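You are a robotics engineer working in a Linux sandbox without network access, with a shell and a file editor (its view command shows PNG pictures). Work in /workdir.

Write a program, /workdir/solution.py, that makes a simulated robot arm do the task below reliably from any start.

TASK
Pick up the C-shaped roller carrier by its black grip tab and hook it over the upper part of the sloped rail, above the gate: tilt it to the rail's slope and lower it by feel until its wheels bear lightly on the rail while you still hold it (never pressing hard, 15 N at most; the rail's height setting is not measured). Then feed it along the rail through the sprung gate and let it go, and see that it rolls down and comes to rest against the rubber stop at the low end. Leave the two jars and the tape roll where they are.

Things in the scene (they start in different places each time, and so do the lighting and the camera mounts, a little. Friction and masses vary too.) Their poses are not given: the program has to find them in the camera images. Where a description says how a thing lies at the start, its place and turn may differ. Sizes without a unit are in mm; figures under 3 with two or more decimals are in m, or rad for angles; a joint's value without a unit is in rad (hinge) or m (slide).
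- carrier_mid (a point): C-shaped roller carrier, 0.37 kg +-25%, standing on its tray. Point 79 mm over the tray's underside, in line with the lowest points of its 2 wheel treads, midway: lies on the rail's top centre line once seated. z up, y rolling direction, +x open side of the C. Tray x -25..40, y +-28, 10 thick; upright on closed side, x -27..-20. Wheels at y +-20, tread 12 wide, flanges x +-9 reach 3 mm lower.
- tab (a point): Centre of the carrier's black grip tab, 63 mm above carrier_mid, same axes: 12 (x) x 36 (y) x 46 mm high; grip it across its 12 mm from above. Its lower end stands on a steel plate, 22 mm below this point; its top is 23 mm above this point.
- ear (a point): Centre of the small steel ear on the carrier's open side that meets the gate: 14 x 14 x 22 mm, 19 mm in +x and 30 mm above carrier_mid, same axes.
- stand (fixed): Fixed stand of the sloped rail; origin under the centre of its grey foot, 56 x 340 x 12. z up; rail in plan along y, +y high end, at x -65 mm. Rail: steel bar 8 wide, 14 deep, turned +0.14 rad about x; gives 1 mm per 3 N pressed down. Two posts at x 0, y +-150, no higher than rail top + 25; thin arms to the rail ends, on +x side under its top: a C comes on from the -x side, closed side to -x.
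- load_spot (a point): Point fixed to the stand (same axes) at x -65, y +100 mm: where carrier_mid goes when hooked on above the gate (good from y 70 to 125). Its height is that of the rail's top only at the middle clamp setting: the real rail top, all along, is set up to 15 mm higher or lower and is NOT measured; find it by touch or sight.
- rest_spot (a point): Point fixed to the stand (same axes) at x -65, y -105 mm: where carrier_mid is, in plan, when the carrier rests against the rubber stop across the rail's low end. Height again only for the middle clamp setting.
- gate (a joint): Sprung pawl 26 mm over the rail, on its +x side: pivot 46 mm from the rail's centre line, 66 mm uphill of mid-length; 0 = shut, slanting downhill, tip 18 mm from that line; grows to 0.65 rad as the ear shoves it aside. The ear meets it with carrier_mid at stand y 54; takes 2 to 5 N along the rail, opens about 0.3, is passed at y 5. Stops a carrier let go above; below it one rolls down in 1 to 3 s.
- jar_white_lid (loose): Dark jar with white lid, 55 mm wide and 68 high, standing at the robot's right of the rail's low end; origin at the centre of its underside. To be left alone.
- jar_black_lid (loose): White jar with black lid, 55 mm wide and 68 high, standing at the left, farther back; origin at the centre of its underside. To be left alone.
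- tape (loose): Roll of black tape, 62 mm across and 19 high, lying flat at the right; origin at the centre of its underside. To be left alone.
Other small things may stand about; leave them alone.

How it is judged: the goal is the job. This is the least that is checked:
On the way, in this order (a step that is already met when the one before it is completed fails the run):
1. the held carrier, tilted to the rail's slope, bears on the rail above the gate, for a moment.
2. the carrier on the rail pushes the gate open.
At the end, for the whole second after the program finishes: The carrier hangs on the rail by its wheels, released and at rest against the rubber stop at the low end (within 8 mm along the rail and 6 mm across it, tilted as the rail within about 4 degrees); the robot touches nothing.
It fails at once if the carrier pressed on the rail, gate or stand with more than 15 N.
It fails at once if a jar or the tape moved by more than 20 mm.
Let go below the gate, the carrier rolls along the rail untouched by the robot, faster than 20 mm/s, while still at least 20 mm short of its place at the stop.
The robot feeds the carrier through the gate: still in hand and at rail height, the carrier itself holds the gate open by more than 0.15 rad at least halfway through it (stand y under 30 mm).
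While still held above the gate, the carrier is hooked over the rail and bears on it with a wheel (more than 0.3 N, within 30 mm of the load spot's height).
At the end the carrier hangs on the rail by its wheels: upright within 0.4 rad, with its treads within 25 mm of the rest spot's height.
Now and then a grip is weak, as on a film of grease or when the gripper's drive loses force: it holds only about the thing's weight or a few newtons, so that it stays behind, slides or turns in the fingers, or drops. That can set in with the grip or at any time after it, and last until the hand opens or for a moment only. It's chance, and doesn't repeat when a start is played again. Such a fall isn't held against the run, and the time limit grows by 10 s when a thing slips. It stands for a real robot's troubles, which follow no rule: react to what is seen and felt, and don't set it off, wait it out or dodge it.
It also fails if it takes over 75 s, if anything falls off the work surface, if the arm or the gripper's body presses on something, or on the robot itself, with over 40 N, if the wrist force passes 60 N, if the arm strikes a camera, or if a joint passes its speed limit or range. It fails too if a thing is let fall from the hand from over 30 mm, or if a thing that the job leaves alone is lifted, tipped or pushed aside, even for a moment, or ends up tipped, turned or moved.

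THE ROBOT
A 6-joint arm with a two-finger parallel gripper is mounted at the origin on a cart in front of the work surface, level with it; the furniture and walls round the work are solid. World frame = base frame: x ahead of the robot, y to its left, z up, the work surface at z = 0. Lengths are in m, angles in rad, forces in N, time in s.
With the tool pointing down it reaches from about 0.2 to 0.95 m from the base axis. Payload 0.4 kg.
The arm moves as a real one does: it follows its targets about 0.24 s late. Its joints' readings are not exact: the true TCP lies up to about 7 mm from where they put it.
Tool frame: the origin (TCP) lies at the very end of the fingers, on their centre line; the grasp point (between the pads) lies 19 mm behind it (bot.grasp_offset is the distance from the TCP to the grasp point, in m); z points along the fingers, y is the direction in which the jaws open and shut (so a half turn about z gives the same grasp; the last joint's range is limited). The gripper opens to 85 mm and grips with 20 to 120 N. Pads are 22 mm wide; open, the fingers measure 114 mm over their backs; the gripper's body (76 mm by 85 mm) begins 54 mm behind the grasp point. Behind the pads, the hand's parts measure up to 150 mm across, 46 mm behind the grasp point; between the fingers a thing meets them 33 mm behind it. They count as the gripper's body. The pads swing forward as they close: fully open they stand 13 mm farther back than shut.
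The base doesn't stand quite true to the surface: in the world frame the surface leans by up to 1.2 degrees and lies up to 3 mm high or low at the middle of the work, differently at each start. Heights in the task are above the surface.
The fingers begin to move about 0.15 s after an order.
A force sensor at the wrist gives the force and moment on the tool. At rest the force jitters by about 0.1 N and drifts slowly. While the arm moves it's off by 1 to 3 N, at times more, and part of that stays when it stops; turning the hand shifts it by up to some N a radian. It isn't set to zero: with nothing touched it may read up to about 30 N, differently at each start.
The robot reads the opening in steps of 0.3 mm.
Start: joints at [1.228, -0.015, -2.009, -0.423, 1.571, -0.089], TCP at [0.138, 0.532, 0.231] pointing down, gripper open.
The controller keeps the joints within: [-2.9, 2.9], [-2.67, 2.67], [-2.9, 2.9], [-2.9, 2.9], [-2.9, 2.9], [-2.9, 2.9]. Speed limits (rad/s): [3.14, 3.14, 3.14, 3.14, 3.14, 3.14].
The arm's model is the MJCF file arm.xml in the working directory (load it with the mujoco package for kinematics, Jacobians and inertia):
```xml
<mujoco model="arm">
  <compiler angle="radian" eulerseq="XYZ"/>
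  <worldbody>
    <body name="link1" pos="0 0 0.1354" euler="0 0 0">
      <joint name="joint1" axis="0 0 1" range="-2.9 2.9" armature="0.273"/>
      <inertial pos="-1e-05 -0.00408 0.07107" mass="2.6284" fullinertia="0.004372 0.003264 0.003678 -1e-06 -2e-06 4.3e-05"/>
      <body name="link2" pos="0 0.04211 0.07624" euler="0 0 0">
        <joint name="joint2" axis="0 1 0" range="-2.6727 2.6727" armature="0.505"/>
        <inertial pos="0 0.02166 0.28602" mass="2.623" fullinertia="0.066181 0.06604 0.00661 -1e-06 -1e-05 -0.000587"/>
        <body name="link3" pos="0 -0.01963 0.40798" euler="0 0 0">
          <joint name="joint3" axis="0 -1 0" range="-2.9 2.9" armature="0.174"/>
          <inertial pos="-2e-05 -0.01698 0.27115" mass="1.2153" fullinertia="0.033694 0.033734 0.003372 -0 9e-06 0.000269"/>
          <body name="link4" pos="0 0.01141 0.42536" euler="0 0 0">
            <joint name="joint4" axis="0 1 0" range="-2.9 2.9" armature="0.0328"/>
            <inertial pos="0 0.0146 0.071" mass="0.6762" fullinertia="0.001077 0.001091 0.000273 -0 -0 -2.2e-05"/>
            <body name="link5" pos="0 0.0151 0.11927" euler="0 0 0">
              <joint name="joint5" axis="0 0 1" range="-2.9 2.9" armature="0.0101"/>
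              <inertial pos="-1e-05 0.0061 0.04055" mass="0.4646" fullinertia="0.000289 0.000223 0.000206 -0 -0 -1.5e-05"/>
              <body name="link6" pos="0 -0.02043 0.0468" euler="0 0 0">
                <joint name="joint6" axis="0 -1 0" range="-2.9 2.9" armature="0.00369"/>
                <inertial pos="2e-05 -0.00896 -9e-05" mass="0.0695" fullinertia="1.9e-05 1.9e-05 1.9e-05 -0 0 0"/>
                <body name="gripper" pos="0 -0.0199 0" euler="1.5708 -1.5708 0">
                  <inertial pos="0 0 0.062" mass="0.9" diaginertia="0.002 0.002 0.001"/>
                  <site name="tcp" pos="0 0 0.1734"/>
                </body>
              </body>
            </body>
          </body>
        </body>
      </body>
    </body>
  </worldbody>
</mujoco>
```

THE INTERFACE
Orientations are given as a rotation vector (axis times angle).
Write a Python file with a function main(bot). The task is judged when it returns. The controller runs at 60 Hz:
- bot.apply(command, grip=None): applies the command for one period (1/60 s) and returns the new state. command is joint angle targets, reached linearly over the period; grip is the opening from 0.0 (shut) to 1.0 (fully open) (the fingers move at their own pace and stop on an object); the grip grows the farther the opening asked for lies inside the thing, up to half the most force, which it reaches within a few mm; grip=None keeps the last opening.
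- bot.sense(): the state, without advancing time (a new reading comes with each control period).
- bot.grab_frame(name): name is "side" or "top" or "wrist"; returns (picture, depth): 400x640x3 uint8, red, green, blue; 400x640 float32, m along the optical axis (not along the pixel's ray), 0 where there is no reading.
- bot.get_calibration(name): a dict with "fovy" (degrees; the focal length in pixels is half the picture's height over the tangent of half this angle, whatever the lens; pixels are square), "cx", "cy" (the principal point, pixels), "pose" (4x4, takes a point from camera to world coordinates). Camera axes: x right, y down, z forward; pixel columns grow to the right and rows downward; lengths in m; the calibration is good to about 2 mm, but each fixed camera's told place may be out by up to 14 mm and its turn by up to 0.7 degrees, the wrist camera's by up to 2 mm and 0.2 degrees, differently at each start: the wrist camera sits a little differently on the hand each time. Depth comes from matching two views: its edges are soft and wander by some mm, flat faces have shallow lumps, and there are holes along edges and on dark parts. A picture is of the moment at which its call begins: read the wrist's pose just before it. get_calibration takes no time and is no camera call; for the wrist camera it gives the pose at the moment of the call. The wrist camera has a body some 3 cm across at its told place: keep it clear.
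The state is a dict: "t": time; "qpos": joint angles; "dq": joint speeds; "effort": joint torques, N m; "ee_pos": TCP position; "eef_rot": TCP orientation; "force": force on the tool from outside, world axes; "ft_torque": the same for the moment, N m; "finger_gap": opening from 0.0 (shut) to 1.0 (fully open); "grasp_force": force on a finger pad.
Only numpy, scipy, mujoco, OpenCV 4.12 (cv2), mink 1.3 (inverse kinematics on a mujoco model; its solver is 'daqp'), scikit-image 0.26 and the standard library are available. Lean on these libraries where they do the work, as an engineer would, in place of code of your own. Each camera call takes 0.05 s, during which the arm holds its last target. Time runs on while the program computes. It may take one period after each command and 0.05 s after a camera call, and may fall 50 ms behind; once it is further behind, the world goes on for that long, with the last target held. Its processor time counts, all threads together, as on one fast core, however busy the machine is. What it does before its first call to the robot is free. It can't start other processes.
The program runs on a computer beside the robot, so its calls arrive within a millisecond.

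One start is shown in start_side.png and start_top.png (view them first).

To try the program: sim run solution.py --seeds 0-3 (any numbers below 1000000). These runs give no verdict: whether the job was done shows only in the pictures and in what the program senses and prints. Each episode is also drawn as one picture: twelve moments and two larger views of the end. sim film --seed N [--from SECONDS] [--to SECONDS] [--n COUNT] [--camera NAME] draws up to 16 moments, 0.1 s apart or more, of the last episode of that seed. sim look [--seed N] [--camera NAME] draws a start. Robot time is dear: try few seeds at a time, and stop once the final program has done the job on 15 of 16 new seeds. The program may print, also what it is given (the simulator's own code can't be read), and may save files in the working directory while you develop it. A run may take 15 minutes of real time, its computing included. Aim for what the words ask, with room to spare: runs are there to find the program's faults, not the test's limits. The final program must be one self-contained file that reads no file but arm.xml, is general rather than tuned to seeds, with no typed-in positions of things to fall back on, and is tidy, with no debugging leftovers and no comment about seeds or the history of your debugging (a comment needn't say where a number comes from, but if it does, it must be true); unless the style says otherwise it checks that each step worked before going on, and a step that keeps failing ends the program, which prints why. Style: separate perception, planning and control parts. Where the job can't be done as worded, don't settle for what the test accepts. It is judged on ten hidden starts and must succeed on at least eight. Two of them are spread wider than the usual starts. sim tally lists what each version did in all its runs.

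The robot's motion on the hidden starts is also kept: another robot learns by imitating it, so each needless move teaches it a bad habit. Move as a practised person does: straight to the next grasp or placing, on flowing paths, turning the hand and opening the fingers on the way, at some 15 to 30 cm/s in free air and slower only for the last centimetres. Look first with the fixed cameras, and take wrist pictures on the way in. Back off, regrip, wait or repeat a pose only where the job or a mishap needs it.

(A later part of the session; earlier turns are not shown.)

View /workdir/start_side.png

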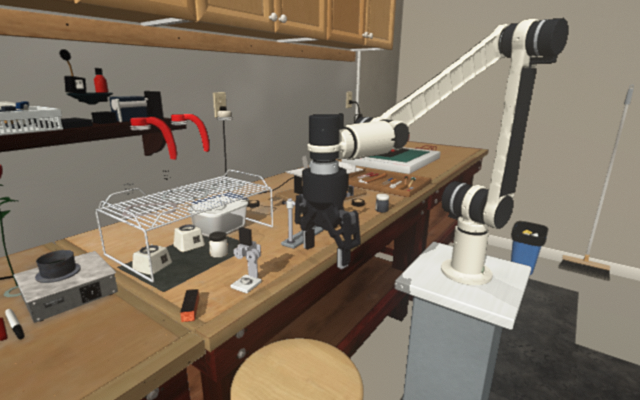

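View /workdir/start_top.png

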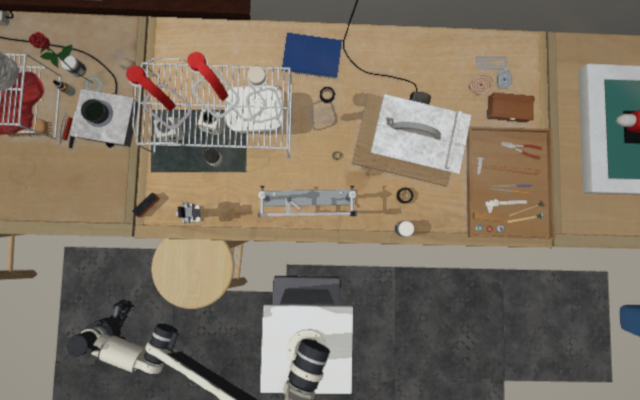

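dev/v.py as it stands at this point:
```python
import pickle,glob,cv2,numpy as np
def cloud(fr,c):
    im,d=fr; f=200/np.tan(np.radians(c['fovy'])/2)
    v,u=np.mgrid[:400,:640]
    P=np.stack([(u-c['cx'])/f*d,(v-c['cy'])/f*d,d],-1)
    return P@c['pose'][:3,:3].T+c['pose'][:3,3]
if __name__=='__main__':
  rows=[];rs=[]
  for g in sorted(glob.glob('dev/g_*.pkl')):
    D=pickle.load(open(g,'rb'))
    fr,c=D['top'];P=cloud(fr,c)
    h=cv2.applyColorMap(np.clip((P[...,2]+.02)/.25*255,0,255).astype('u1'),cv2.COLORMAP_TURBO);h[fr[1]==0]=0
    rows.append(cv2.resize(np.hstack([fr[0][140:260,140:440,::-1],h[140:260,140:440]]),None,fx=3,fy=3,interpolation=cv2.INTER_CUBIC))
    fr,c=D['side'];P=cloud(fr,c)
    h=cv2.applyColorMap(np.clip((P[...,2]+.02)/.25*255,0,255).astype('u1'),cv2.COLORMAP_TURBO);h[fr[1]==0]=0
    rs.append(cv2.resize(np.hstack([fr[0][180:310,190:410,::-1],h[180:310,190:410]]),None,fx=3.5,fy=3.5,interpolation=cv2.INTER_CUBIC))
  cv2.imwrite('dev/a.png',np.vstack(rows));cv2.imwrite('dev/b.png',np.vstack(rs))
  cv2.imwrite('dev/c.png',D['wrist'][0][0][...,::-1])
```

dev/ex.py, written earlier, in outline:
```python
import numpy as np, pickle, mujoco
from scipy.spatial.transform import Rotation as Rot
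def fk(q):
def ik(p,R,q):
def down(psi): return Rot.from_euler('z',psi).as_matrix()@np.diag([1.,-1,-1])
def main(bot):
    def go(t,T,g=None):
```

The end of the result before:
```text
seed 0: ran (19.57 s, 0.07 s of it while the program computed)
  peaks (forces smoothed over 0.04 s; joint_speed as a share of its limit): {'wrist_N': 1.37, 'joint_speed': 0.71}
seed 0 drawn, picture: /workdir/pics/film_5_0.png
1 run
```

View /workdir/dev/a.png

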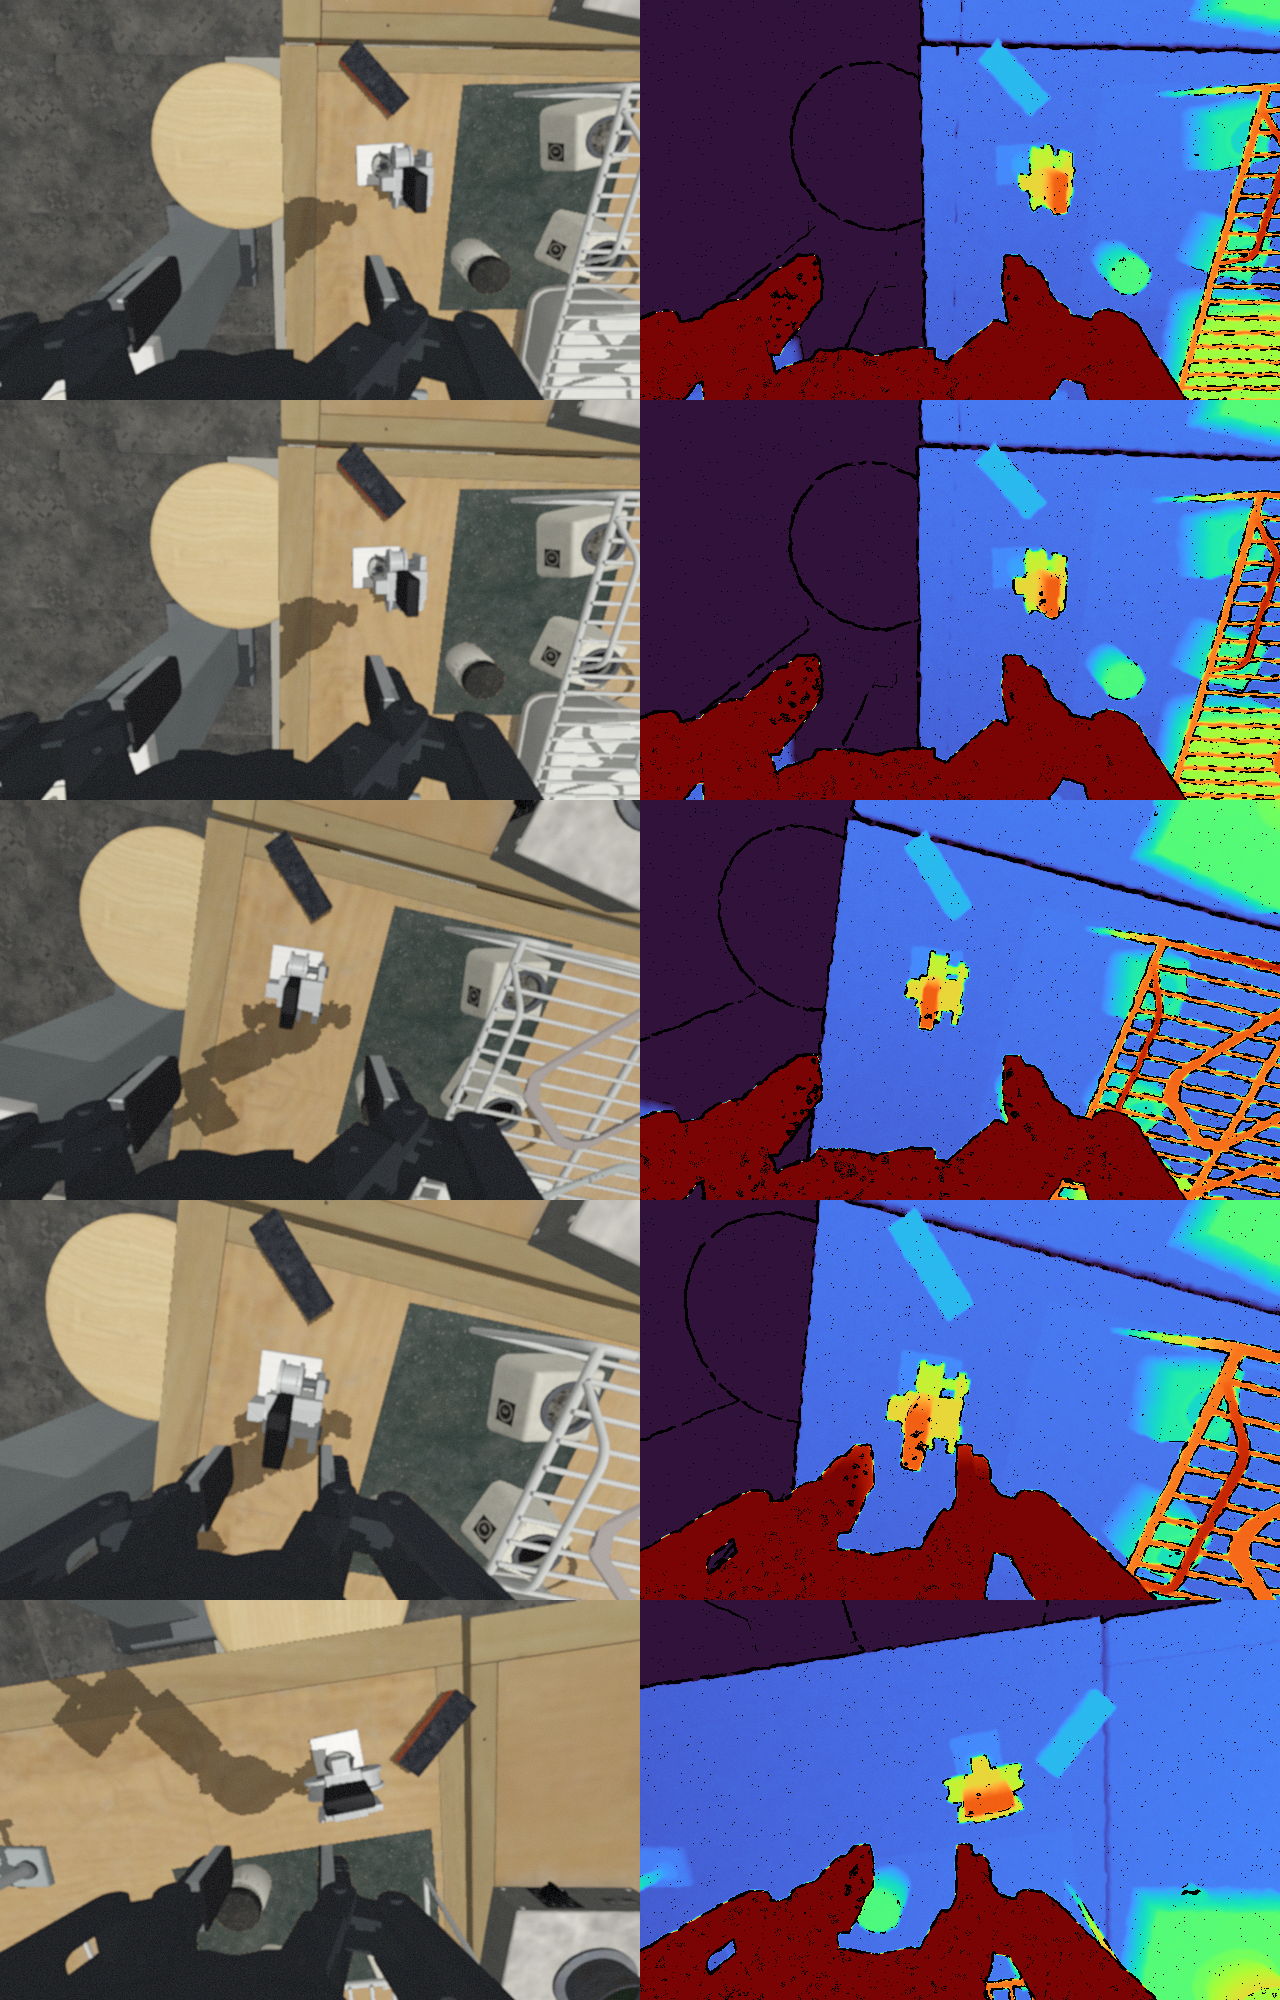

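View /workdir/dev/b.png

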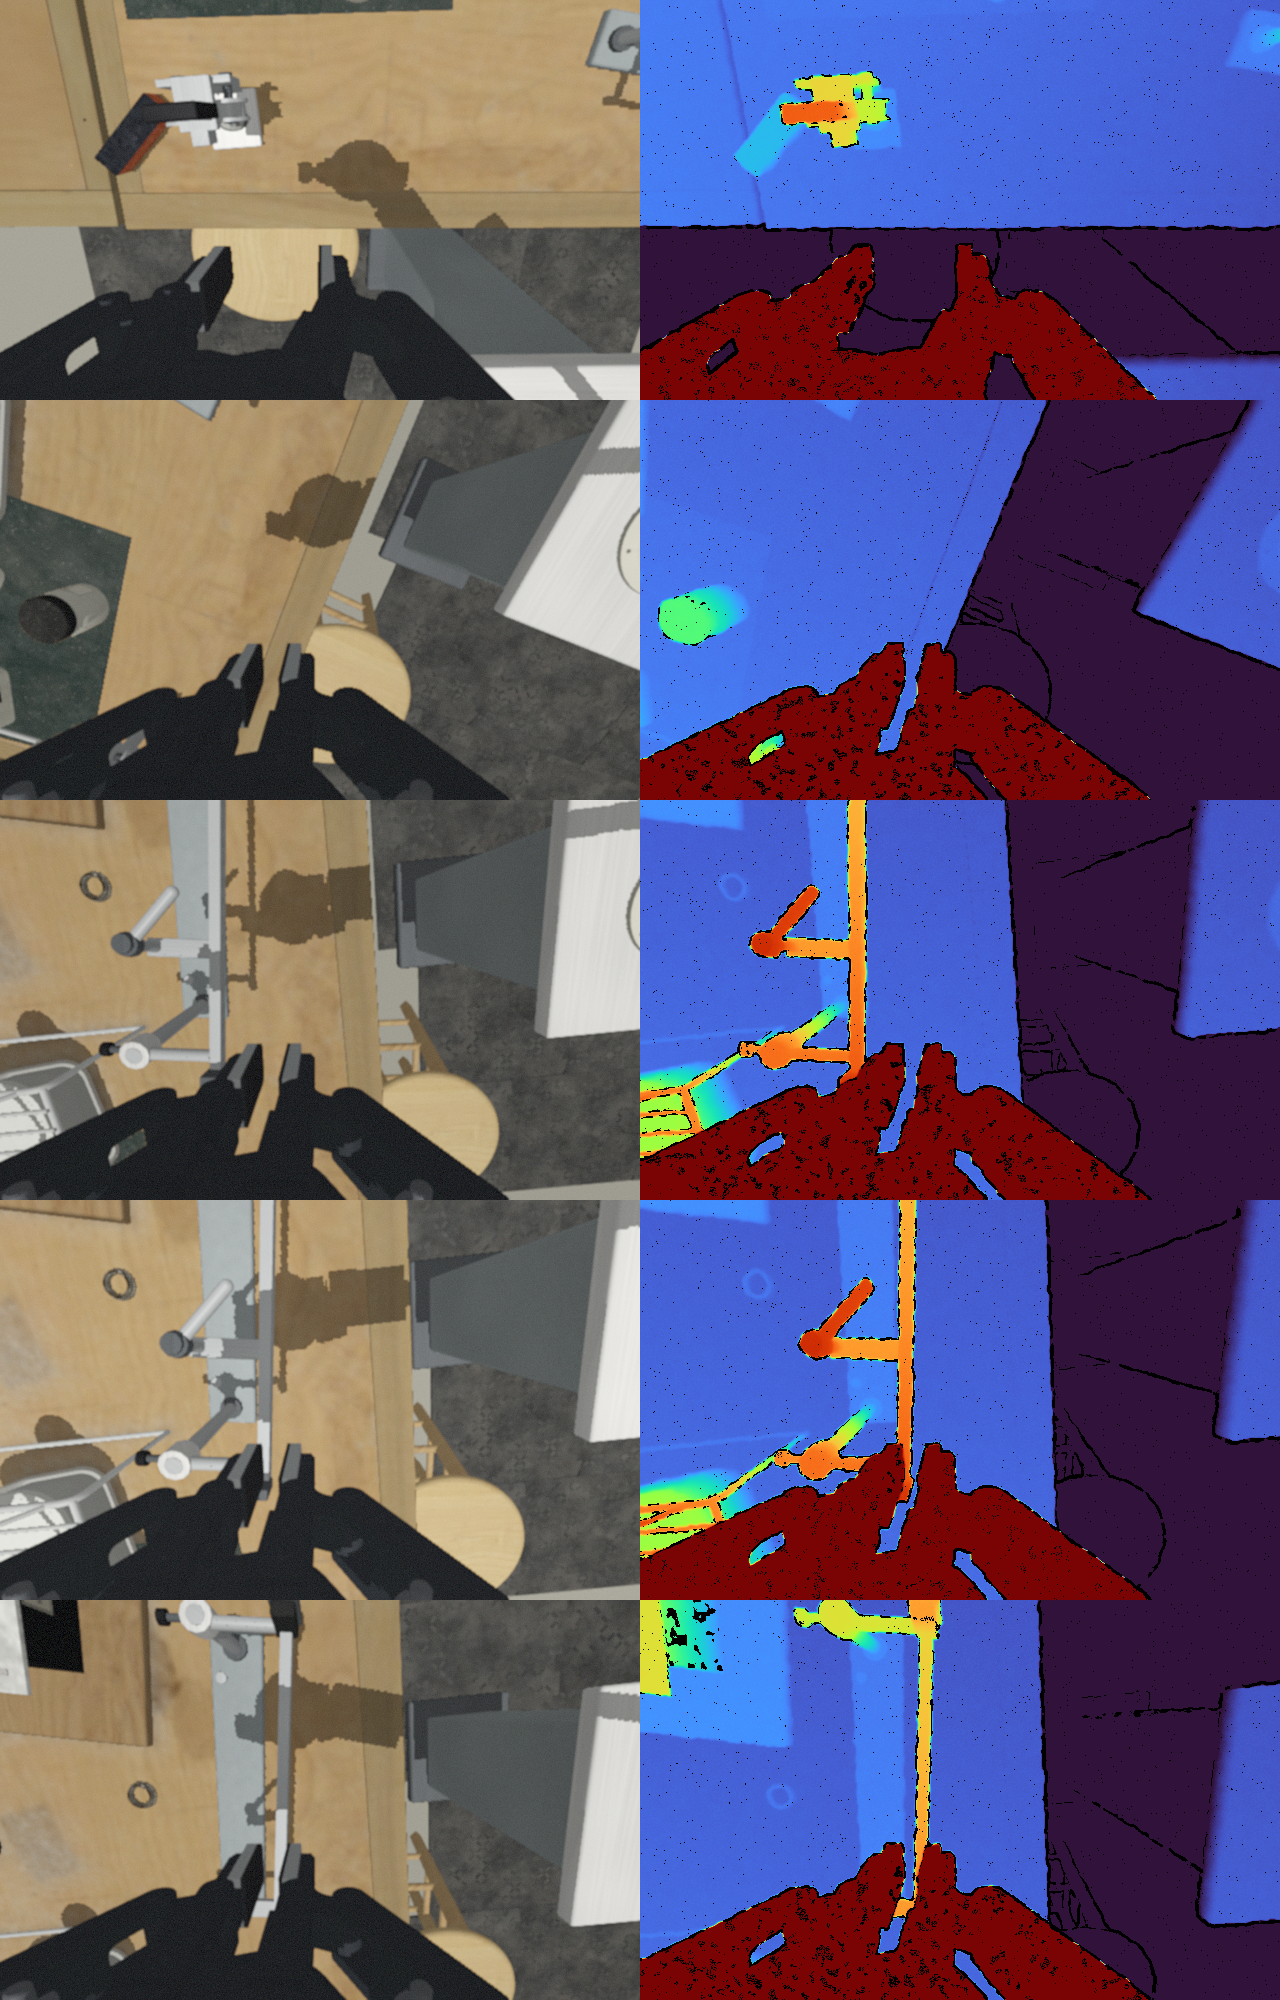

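```bash
cd /workdir; python -c "import matplotlib; print(matplotlib.__version__)"; cat > dev/v3.py <<'E'
import sys;sys.path.insert(0,'dev')
from v import *
log,F,T=pickle.load(open('dev/ex.pkl','rb'))
def ortho(P,C,a,b,c,lim,sc,sg=1):
    W=int((lim[1]-lim[0])*sc);H=int((lim[3]-lim[2])*sc);im=np.full((H,W,3),(90,60,40),'u1')
    for g in np.arange(-.4,.4,.01):
        cv2.line(im,(int((g-lim[0])*sc),0),(int((g-lim[0])*sc),H),(0,0,200) if abs(g)<1e-6 else (120,90,60));cv2.line(im,(0,int((lim[3]-g)*sc)),(W,int((lim[3]-g)*sc)),(0,0,200) if abs(g)<1e-6 else(120,90,60))
    o=np.argsort(sg*P[:,c]);P=P[o];C=C[o]
    u=((P[:,a]-lim[0])*sc).astype(int);v=((lim[3]-P[:,b])*sc).astype(int);k=(u>=0)&(u<W-1)&(v>=0)&(v<H-1)
    for du in(0,1):
      for dv in(0,1): im[v[k]+dv,u[k]+du]=C[k][:,::-1]
    return im
if __name__=='__main__':
  PP=[];CC=[]
  for fr,c,s in F[:6]:
    P=cloud(fr,c);k=(fr[1]>0)&(np.hypot(P[...,0]-.527,P[...,1]-.475)<.07)&(P[...,2]<.185);p=P[k];col=fr[0][k]
    t=p[(p[:,2]>np.percentile(p[:,2],99.5)-.004)&(col.max(1)<70)]
    r=cv2.minAreaRect((t[:,:2]*1000).astype('f4'));print(r,np.median(t[:,2]),np.median(p[p[:,2]<.01,2]),np.median(col[p[:,2]>.15],0))
    a=np.radians(r[2]+(90 if r[1][0]>r[1][1] else 0));
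    if np.cos(a)>0:a+=np.pi
    if len(PP)==0:a0=a
    a=a0
    R=np.array([[np.cos(a),-np.sin(a),0],[np.sin(a),np.cos(a),0],[0,0,1]])
    PP.append((p-[r[0][0]/1e3,r[0][1]/1e3,np.median(t[:,2])-.086])@R);CC.append(col)
  P=np.vstack(PP);C=np.vstack(CC);k=P[:,2]>-.075;P=P[k];C=C[k]
  cv2.imwrite('dev/a.png',np.hstack([ortho(P,C,0,1,2,(-.05,.05,-.09,.09),5000),ortho(P,C,0,2,1,(-.05,.05,-.09,.09),5000,-1),ortho(P,C,1,2,0,(-.05,.05,-.09,.09),5000)]))
  cv2.imwrite('dev/b.png',np.vstack([np.hstack([cv2.resize(F[i][0][0][y:y+150,x:x+150,::-1],None,fx=4,fy=4,interpolation=cv2.INTER_CUBIC) for i,x,y in [(1,320,110),(3,215,135),(5,130,40)]])]))
  q=np.array([l[0] for l in log]);a=np.array([l[1]['qpos'] for l in log]);t=np.array([l[1]['t'] for l in log])
  for i in range(0,260,6):print(round(t[i],2),(q[i]-q[0]).round(4)[:3],(a[i]-q[0]).round(4)[:3],log[i][1]['force'].round(2),log[i][1]['ft_torque'].round(3))
E
python dev/v3.py
```

View /workdir/dev/a.png

View /workdir/dev/b.png

```text
((522.7788696289062, 474.8549499511719), (10.995691299438477, 33.774070739746094), 4.482264995574951) 0.17829340073374667 0.009979962798315367 [40. 40. 42.]
((522.6361694335938, 474.4881591796875), (11.422237396240234, 32.833858489990234), 4.350597858428955) 0.17827860936278478 nan [41. 42. 44.]
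((524.156005859375, 473.9698181152344), (10.186037063598633, 33.58071517944336), 5.676345348358154) 0.1784745103620919 nan [39. 38. 40.]
((518.6114501953125, 461.92437744140625), (60.12210464477539, 23.530000686645508), 65.86302185058594) 0.17837128760694762 nan [31. 31. 32.]
((522.6575927734375, 474.57269287109375), (10.740461349487305, 33.50325012207031), 3.8569343090057373) 0.1785262026557332 nan [46.  46.  47.5]
((521.3951416015625, 473.00958251953125), (10.77872085571289, 35.948280334472656), 3.977494716644287) 0.17873540741891072 nan [53. 53. 54.]
0.02 [0. 0. 0.] [-0.0009  0.0013  0.003 ] [  4.01   7.25 -12.1 ] [ 0.192 -0.236 -0.082]
0.12 [-0.0018 -0.0002  0.0004] [-0.0009  0.0011  0.003 ] [  3.96   7.24 -12.16] [ 0.193 -0.24  -0.073]
0.22 [-0.0105 -0.0009  0.0027] [-0.0009  0.0006  0.003 ] [  3.55   7.53 -12.2 ] [ 0.193 -0.225 -0.08 ]
0.32 [-0.0295 -0.0022  0.0079] [-0.0018 -0.0001  0.0029] [  3.12   7.23 -11.72] [ 0.184 -0.197 -0.072]
0.42 [-0.06   -0.0031  0.0174] [-0.0108 -0.0009  0.0031] [  2.45   7.25 -12.42] [ 0.193 -0.196 -0.074]
0.52 [-0.1011 -0.0021  0.0325] [-0.0287 -0.0018  0.0074] [  3.17   7.75 -13.21] [ 0.194 -0.198 -0.076]
0.62 [-0.1507  0.0026  0.0544] [-0.0562 -0.0022  0.0163] [  2.11   8.04 -13.12] [ 0.211 -0.197 -0.081]
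0.72 [-0.2052  0.0125  0.0834] [-0.0933 -0.0022  0.0302] [  1.91   6.53 -12.81] [ 0.214 -0.213 -0.084]
0.82 [-0.2609  0.0278  0.119 ] [-0.1383  0.0003  0.0508] [  0.94   7.42 -11.24] [ 0.211 -0.205 -0.082]
0.92 [-0.3138  0.0476  0.1591] [-0.1888  0.0086  0.0775] [  2.9    6.38 -14.44] [ 0.196 -0.223 -0.081]
1.02 [-0.3609  0.07    0.2007] [-0.2415  0.022   0.1102] [  5.39   7.87 -12.51] [ 0.204 -0.224 -0.079]
1.12 [-0.3999  0.0922  0.24  ] [-0.2928  0.0395  0.1472] [  2.63   8.38 -12.27] [ 0.209 -0.233 -0.085]
1.22 [-0.4296  0.1115  0.2733] [-0.3408  0.0595  0.186 ] [  5.45   8.06 -13.59] [ 0.213 -0.256 -0.085]
1.32 [-0.4497  0.1259  0.2978] [-0.3837  0.0799  0.2235] [  4.84   4.97 -13.03] [ 0.021 -0.504 -0.075]
1.42 [-0.4611  0.1345  0.3123] [-0.4158  0.0984  0.2563] [  3.62   7.19 -13.57] [ 0.202 -0.277 -0.08 ]
1.52 [-0.4654  0.1378  0.3179] [-0.4392  0.1131  0.2819] [  4.72   8.43 -12.36] [ 0.218 -0.259 -0.074]
1.67 [-0.4659  0.1382  0.3186] [-0.4583  0.1275  0.3052] [  4.56   7.16 -12.37] [ 0.224 -0.271 -0.083]
1.77 [-0.4659  0.1382  0.3186] [-0.4629  0.1328  0.3121] [  3.76   8.18 -13.01] [ 0.224 -0.255 -0.079]
1.87 [-0.4659  0.1382  0.3186] [-0.4645  0.1356  0.3155] [  4.     7.37 -12.41] [ 0.225 -0.248 -0.077]
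1.97 [-0.4659  0.1382  0.3186] [-0.4649  0.137   0.3171] [  4.11   7.36 -12.57] [ 0.23  -0.248 -0.078]
2.07 [-0.4659  0.1382  0.3186] [-0.4644  0.1377  0.3179] [  3.93   7.34 -12.8 ] [ 0.228 -0.253 -0.076]
2.17 [-0.4659  0.1382  0.3186] [-0.463   0.138   0.3183] [  3.59   7.59 -12.95] [ 0.226 -0.248 -0.073]
2.32 [-0.4659  0.1382  0.3186] [-0.4633  0.1382  0.3185] [  3.27   7.86 -11.98] [ 0.222 -0.233 -0.075]
2.42 [-0.4674  0.1409  0.3206] [-0.4644  0.1382  0.3185] [  3.38   7.45 -12.7 ] [ 0.222 -0.23  -0.082]
2.52 [-0.4738  0.1525  0.3294] [-0.4655  0.139   0.3192] [  3.13   7.16 -12.66] [ 0.228 -0.23  -0.081]
2.62 [-0.4862  0.1754  0.3474] [-0.4682  0.1432  0.3227] [  3.3    7.27 -12.35] [ 0.225 -0.217 -0.081]
2.72 [-0.5031  0.2081  0.374 ] [-0.4746  0.1546  0.3315] [  3.41   8.65 -13.49] [ 0.226 -0.207 -0.075]
2.82 [-0.5217  0.2462  0.4065] [-0.4855  0.1749  0.3477] [  3.29   7.75 -12.17] [ 0.23  -0.208 -0.079]
2.92 [-0.5389  0.2838  0.4403] [-0.5     0.2032  0.3709] [  4.75   7.37 -12.52] [ 0.239 -0.233 -0.08 ]
3.02 [-0.5525  0.3151  0.4695] [-0.5165  0.2366  0.3992] [  2.56   4.94 -10.74] [ 0.229 -0.24  -0.074]
3.12 [-0.5611  0.3357  0.4892] [-0.5326  0.2706  0.429 ] [  4.31   7.66 -12.96] [ 0.236 -0.251 -0.074]
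3.22 [-0.5647  0.3445  0.4978] [-0.5469  0.3003  0.4558] [  3.22   6.2  -11.57] [ 0.251 -0.256 -0.07 ]
3.32 [-0.5652  0.3456  0.4989] [-0.5593  0.322   0.4758] [  5.01   5.58 -12.61] [ 0.257 -0.259 -0.079]
3.42 [-0.5652  0.3456  0.4989] [-0.5639  0.3345  0.4878] [  2.65   7.26 -11.98] [ 0.26  -0.248 -0.075]
3.52 [-0.5652  0.3456  0.4989] [-0.5652  0.3405  0.4939] [  3.54   7.89 -12.58] [ 0.258 -0.229 -0.071]
3.62 [-0.5652  0.3456  0.4989] [-0.565   0.3432  0.4968] [  3.15   7.29 -12.86] [ 0.246 -0.235 -0.078]
3.72 [-0.5652  0.3456  0.4989] [-0.5639  0.3444  0.498 ] [  3.27   7.22 -12.56] [ 0.235 -0.244 -0.075]
3.82 [-0.5652  0.3456  0.4989] [-0.5617  0.3449  0.4985] [  4.06   7.23 -12.42] [ 0.231 -0.243 -0.076]
3.97 [-0.5652  0.3456  0.4989] [-0.5629  0.3453  0.4988] [  3.24   7.38 -12.41] [ 0.252 -0.231 -0.08 ]
4.07 [-0.5652  0.3462  0.4975] [-0.5637  0.3455  0.4989] [  3.04   7.93 -11.83] [ 0.284 -0.215 -0.08 ]
4.17 [-0.5652  0.3489  0.4911] [-0.5644  0.3457  0.4989] [  3.31   7.28 -12.28] [ 0.248 -0.233 -0.076]
4.27 [-0.5652  0.3546  0.479 ] [-0.5649  0.3467  0.4989] [  3.76   7.01 -12.11] [ 0.238 -0.243 -0.076]
4.37 [-0.5652  0.3631  0.4625] [-0.5651  0.3491  0.495 ] [  2.8    7.51 -12.37] [ 0.241 -0.236 -0.069]
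4.47 [-0.5652  0.3736  0.4446] [-0.5652  0.3544  0.483 ] [  3.64   8.22 -12.67] [ 0.238 -0.252 -0.067]
Traceback (most recent call last):
  File "<string>", line 1, in <module>
    import matplotlib; print(matplotlib.__version__)
    ^^^^^^^^^^^^^^^^^
ModuleNotFoundError: No module named 'matplotlib'
numpy/_core/fromnumeric.py:3860: RuntimeWarning: Mean of empty slice.
  return _methods._mean(a, axis=axis, dtype=dtype,
numpy/_core/_methods.py:144: RuntimeWarning: invalid value encountered in scalar divide
  ret = ret.dtype.type(ret / rcount)
```

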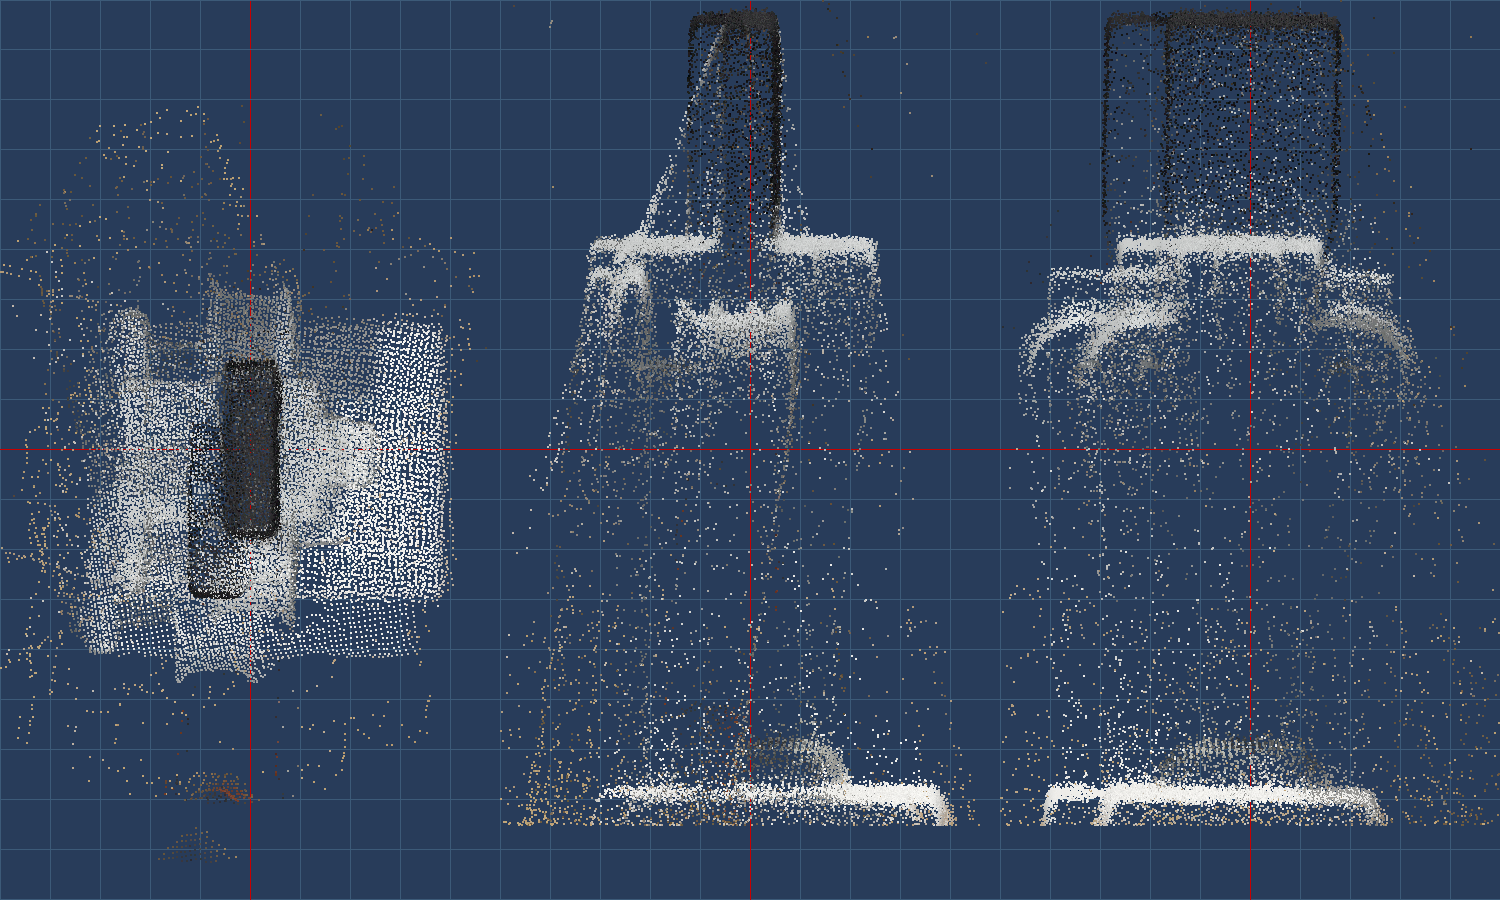

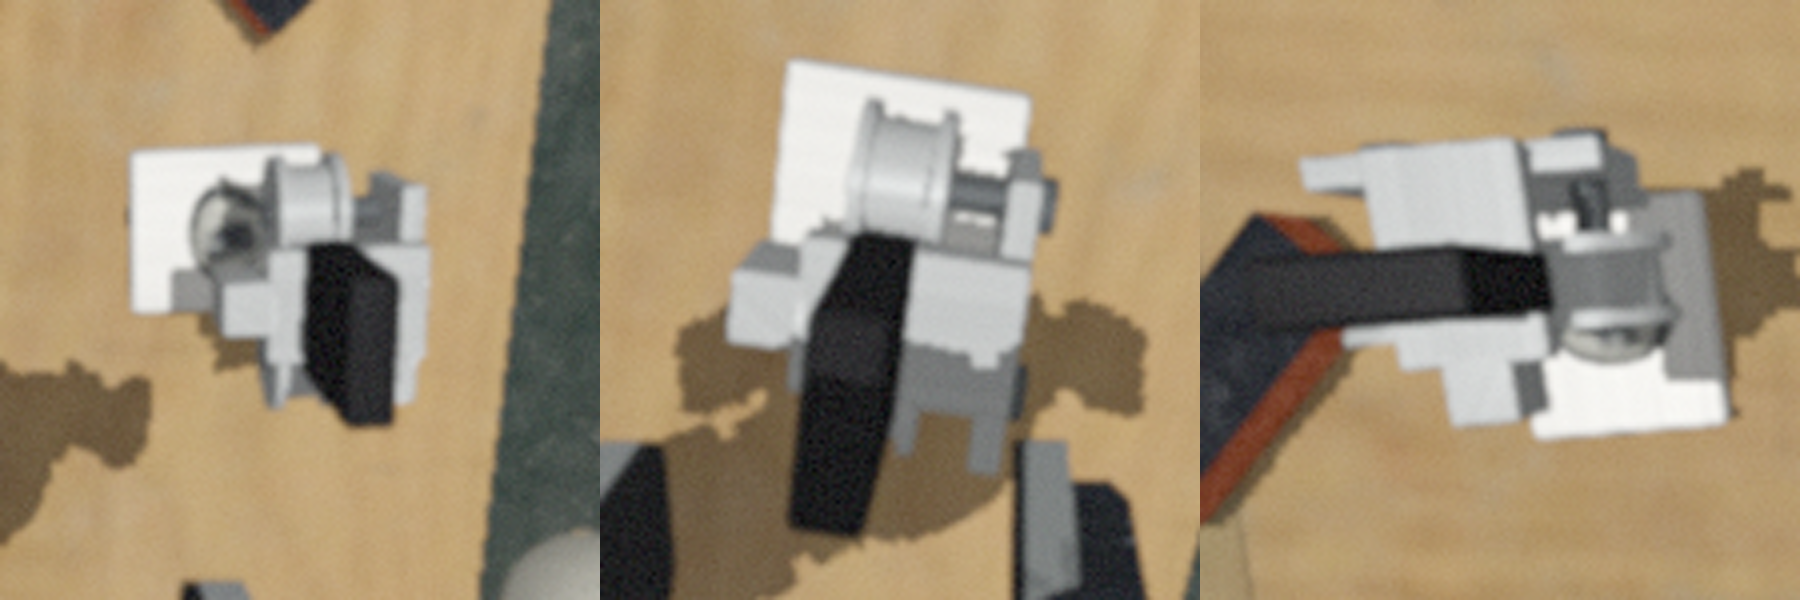

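```bash
cd /workdir; cat > dev/plot.py <<'E'
import cv2,numpy as np
def plot(panels,fn,W=1600,H=220):
    out=[]
    for name,t,Y in panels:
        Y=np.asarray(Y,float).reshape(len(t),-1);im=np.full((H,W,3),255,'u1');lo,hi=np.nanmin(Y),np.nanmax(Y)+1e-9
        X=lambda x:(60+(x-t[0])/(t[-1]-t[0])*(W-70));V=lambda y:(H-15-(y-lo)/(hi-lo)*(H-25))
        for x in np.arange(np.ceil(t[0]),t[-1]): cv2.line(im,(int(X(x)),0),(int(X(x)),H),(220,)*3);cv2.putText(im,'%d'%x,(int(X(x)),H-2),0,.4,0)
        st=10**np.floor(np.log10((hi-lo)/3));st*=[s for s in(1,2,5,10) if (hi-lo)/st/s<9][0]
        for y in np.arange(np.ceil(lo/st)*st,hi,st): cv2.line(im,(60,int(V(y))),(W,int(V(y))),(220,)*3);cv2.putText(im,'%.3g'%round(y,8),(2,int(V(y))+4),0,.4,0)
        for j in range(Y.shape[1]): cv2.polylines(im,[np.c_[X(np.asarray(t)),V(Y[:,j])].astype('i4')],False,[(0,0,220),(0,150,0),(220,0,0),(0,160,200),(180,0,180),(0,0,0)][j],1,cv2.LINE_AA)
        cv2.putText(im,name,(70,14),0,.5,0);out.append(im)
    cv2.imwrite(fn,np.vstack(out))
E
cat > dev/v4.py <<'E'
import sys;sys.path.insert(0,'dev')
from v3 import *
from plot import plot
from ex import fk
from scipy.optimize import least_squares
from scipy.signal import lfilter
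q=np.array([l[0] for l in log]);a=np.array([l[1]['qpos'] for l in log]);t=np.array([l[1]['t'] for l in log])
tt=np.arange(t[0],t[-1],1/600)
def sim(x,j):
    u=np.interp(tt-x[0],t,q[:,j])-q[0,j];k=np.exp(-1/600/x[1]);return np.interp(t,tt,lfilter([1-k],[1,-k],u))+q[0,j]
M=[]
for j in range(6):
    r=least_squares(lambda x:sim(x,j)-a[:,j],[.1,.1],bounds=(.001,1));print(j,r.x,r.fun.std());M.append(sim(r.x,j))
M=np.array(M).T
plot([('joint res',t,a-M),('cart res mm',t,1e3*np.array([fk(x)[0]-fk(y)[0] for x,y in zip(a,M)])),('force',t,np.array([l[1]['force'] for l in log])-log[0][1]['force']),('tq',t,np.array([l[1]['ft_torque'] for l in log])),('q',t,q-q[0]),('gap',t,[l[1]['finger_gap'] for l in log])],'dev/a.png')
PP=[];CC=[]
for fr,c,s in F[7:]:
    P=cloud(fr,c);tl=(P-s['ee_pos']);k=(fr[1]>0)&(P[...,2]<s['ee_pos'][2]-.004)&(abs(P[...,0]-.55)<.1)&(abs(P[...,1]+.08)<.2)&(P[...,2]>.0);PP.append(P[k]);CC.append(fr[0][k])
    p=P[k&(P[...,2]>.12)&(P[...,0]<.535)&(P[...,1]<-.04)&(P[...,1]>-.2)];A=np.c_[p[:,1],np.ones(len(p))];w=np.ones(len(p),bool)
    for i in range(8):
        cz=np.linalg.lstsq(A[w],p[w,2])[0];cx=np.linalg.lstsq(A[w],p[w,0])[0];r=p[:,2]-A@cz;w=(r>-.004/(1+i/2))&(abs(p[:,0]-A@cx)<.006)
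    print(cx,cz,r[w].std(),np.percentile(p[w,0]-A[w]@cx,[1,50,99]))
P=np.vstack(PP);C=np.vstack(CC);a=-np.arctan(cx[0]);R=np.array([[np.cos(a),-np.sin(a),0],[np.sin(a),np.cos(a),0],[0,0,1]])
P=(P-[cx[1]-.085*cx[0],-.085,0])@R
cv2.imwrite('dev/b.png',np.vstack([ortho(P,C,1,0,2,(-.2,.2,-.03,.12),4000),ortho(P,C,1,2,0,(-.2,.2,0,.23),4000,-1)]))
E
python dev/v4.py
```

View /workdir/dev/a.png

View /workdir/dev/b.png

```text
0 [0.11835242 0.11612642] 0.001277379175642468
1 [0.10482219 0.13540933] 0.0016730050946033503
2 [0.10226204 0.13662747] 0.0012957989862770977
3 [0.09814264 0.14962675] 0.0016183327014014843
4 [0.99960383 0.08192288] 0.0016744426002367903
5 [0.10024736 0.13555473] 0.0014630991777807285
[0.14651343 0.52041964] [0.1566768  0.16908437] 0.0006023582282190535 [-3.58509311e-03 -4.03266896e-05  3.56789602e-03]
[0.14950518 0.52112687] [0.15647704 0.16896317] 0.0005710099123953284 [-3.25313892e-03  3.16353214e-05  3.22672777e-03]
[0.18473112 0.52768843] [0.84939552 0.30600013] 0.001063053995047629 [-0.00292605 -0.00031828  0.00305534]
```

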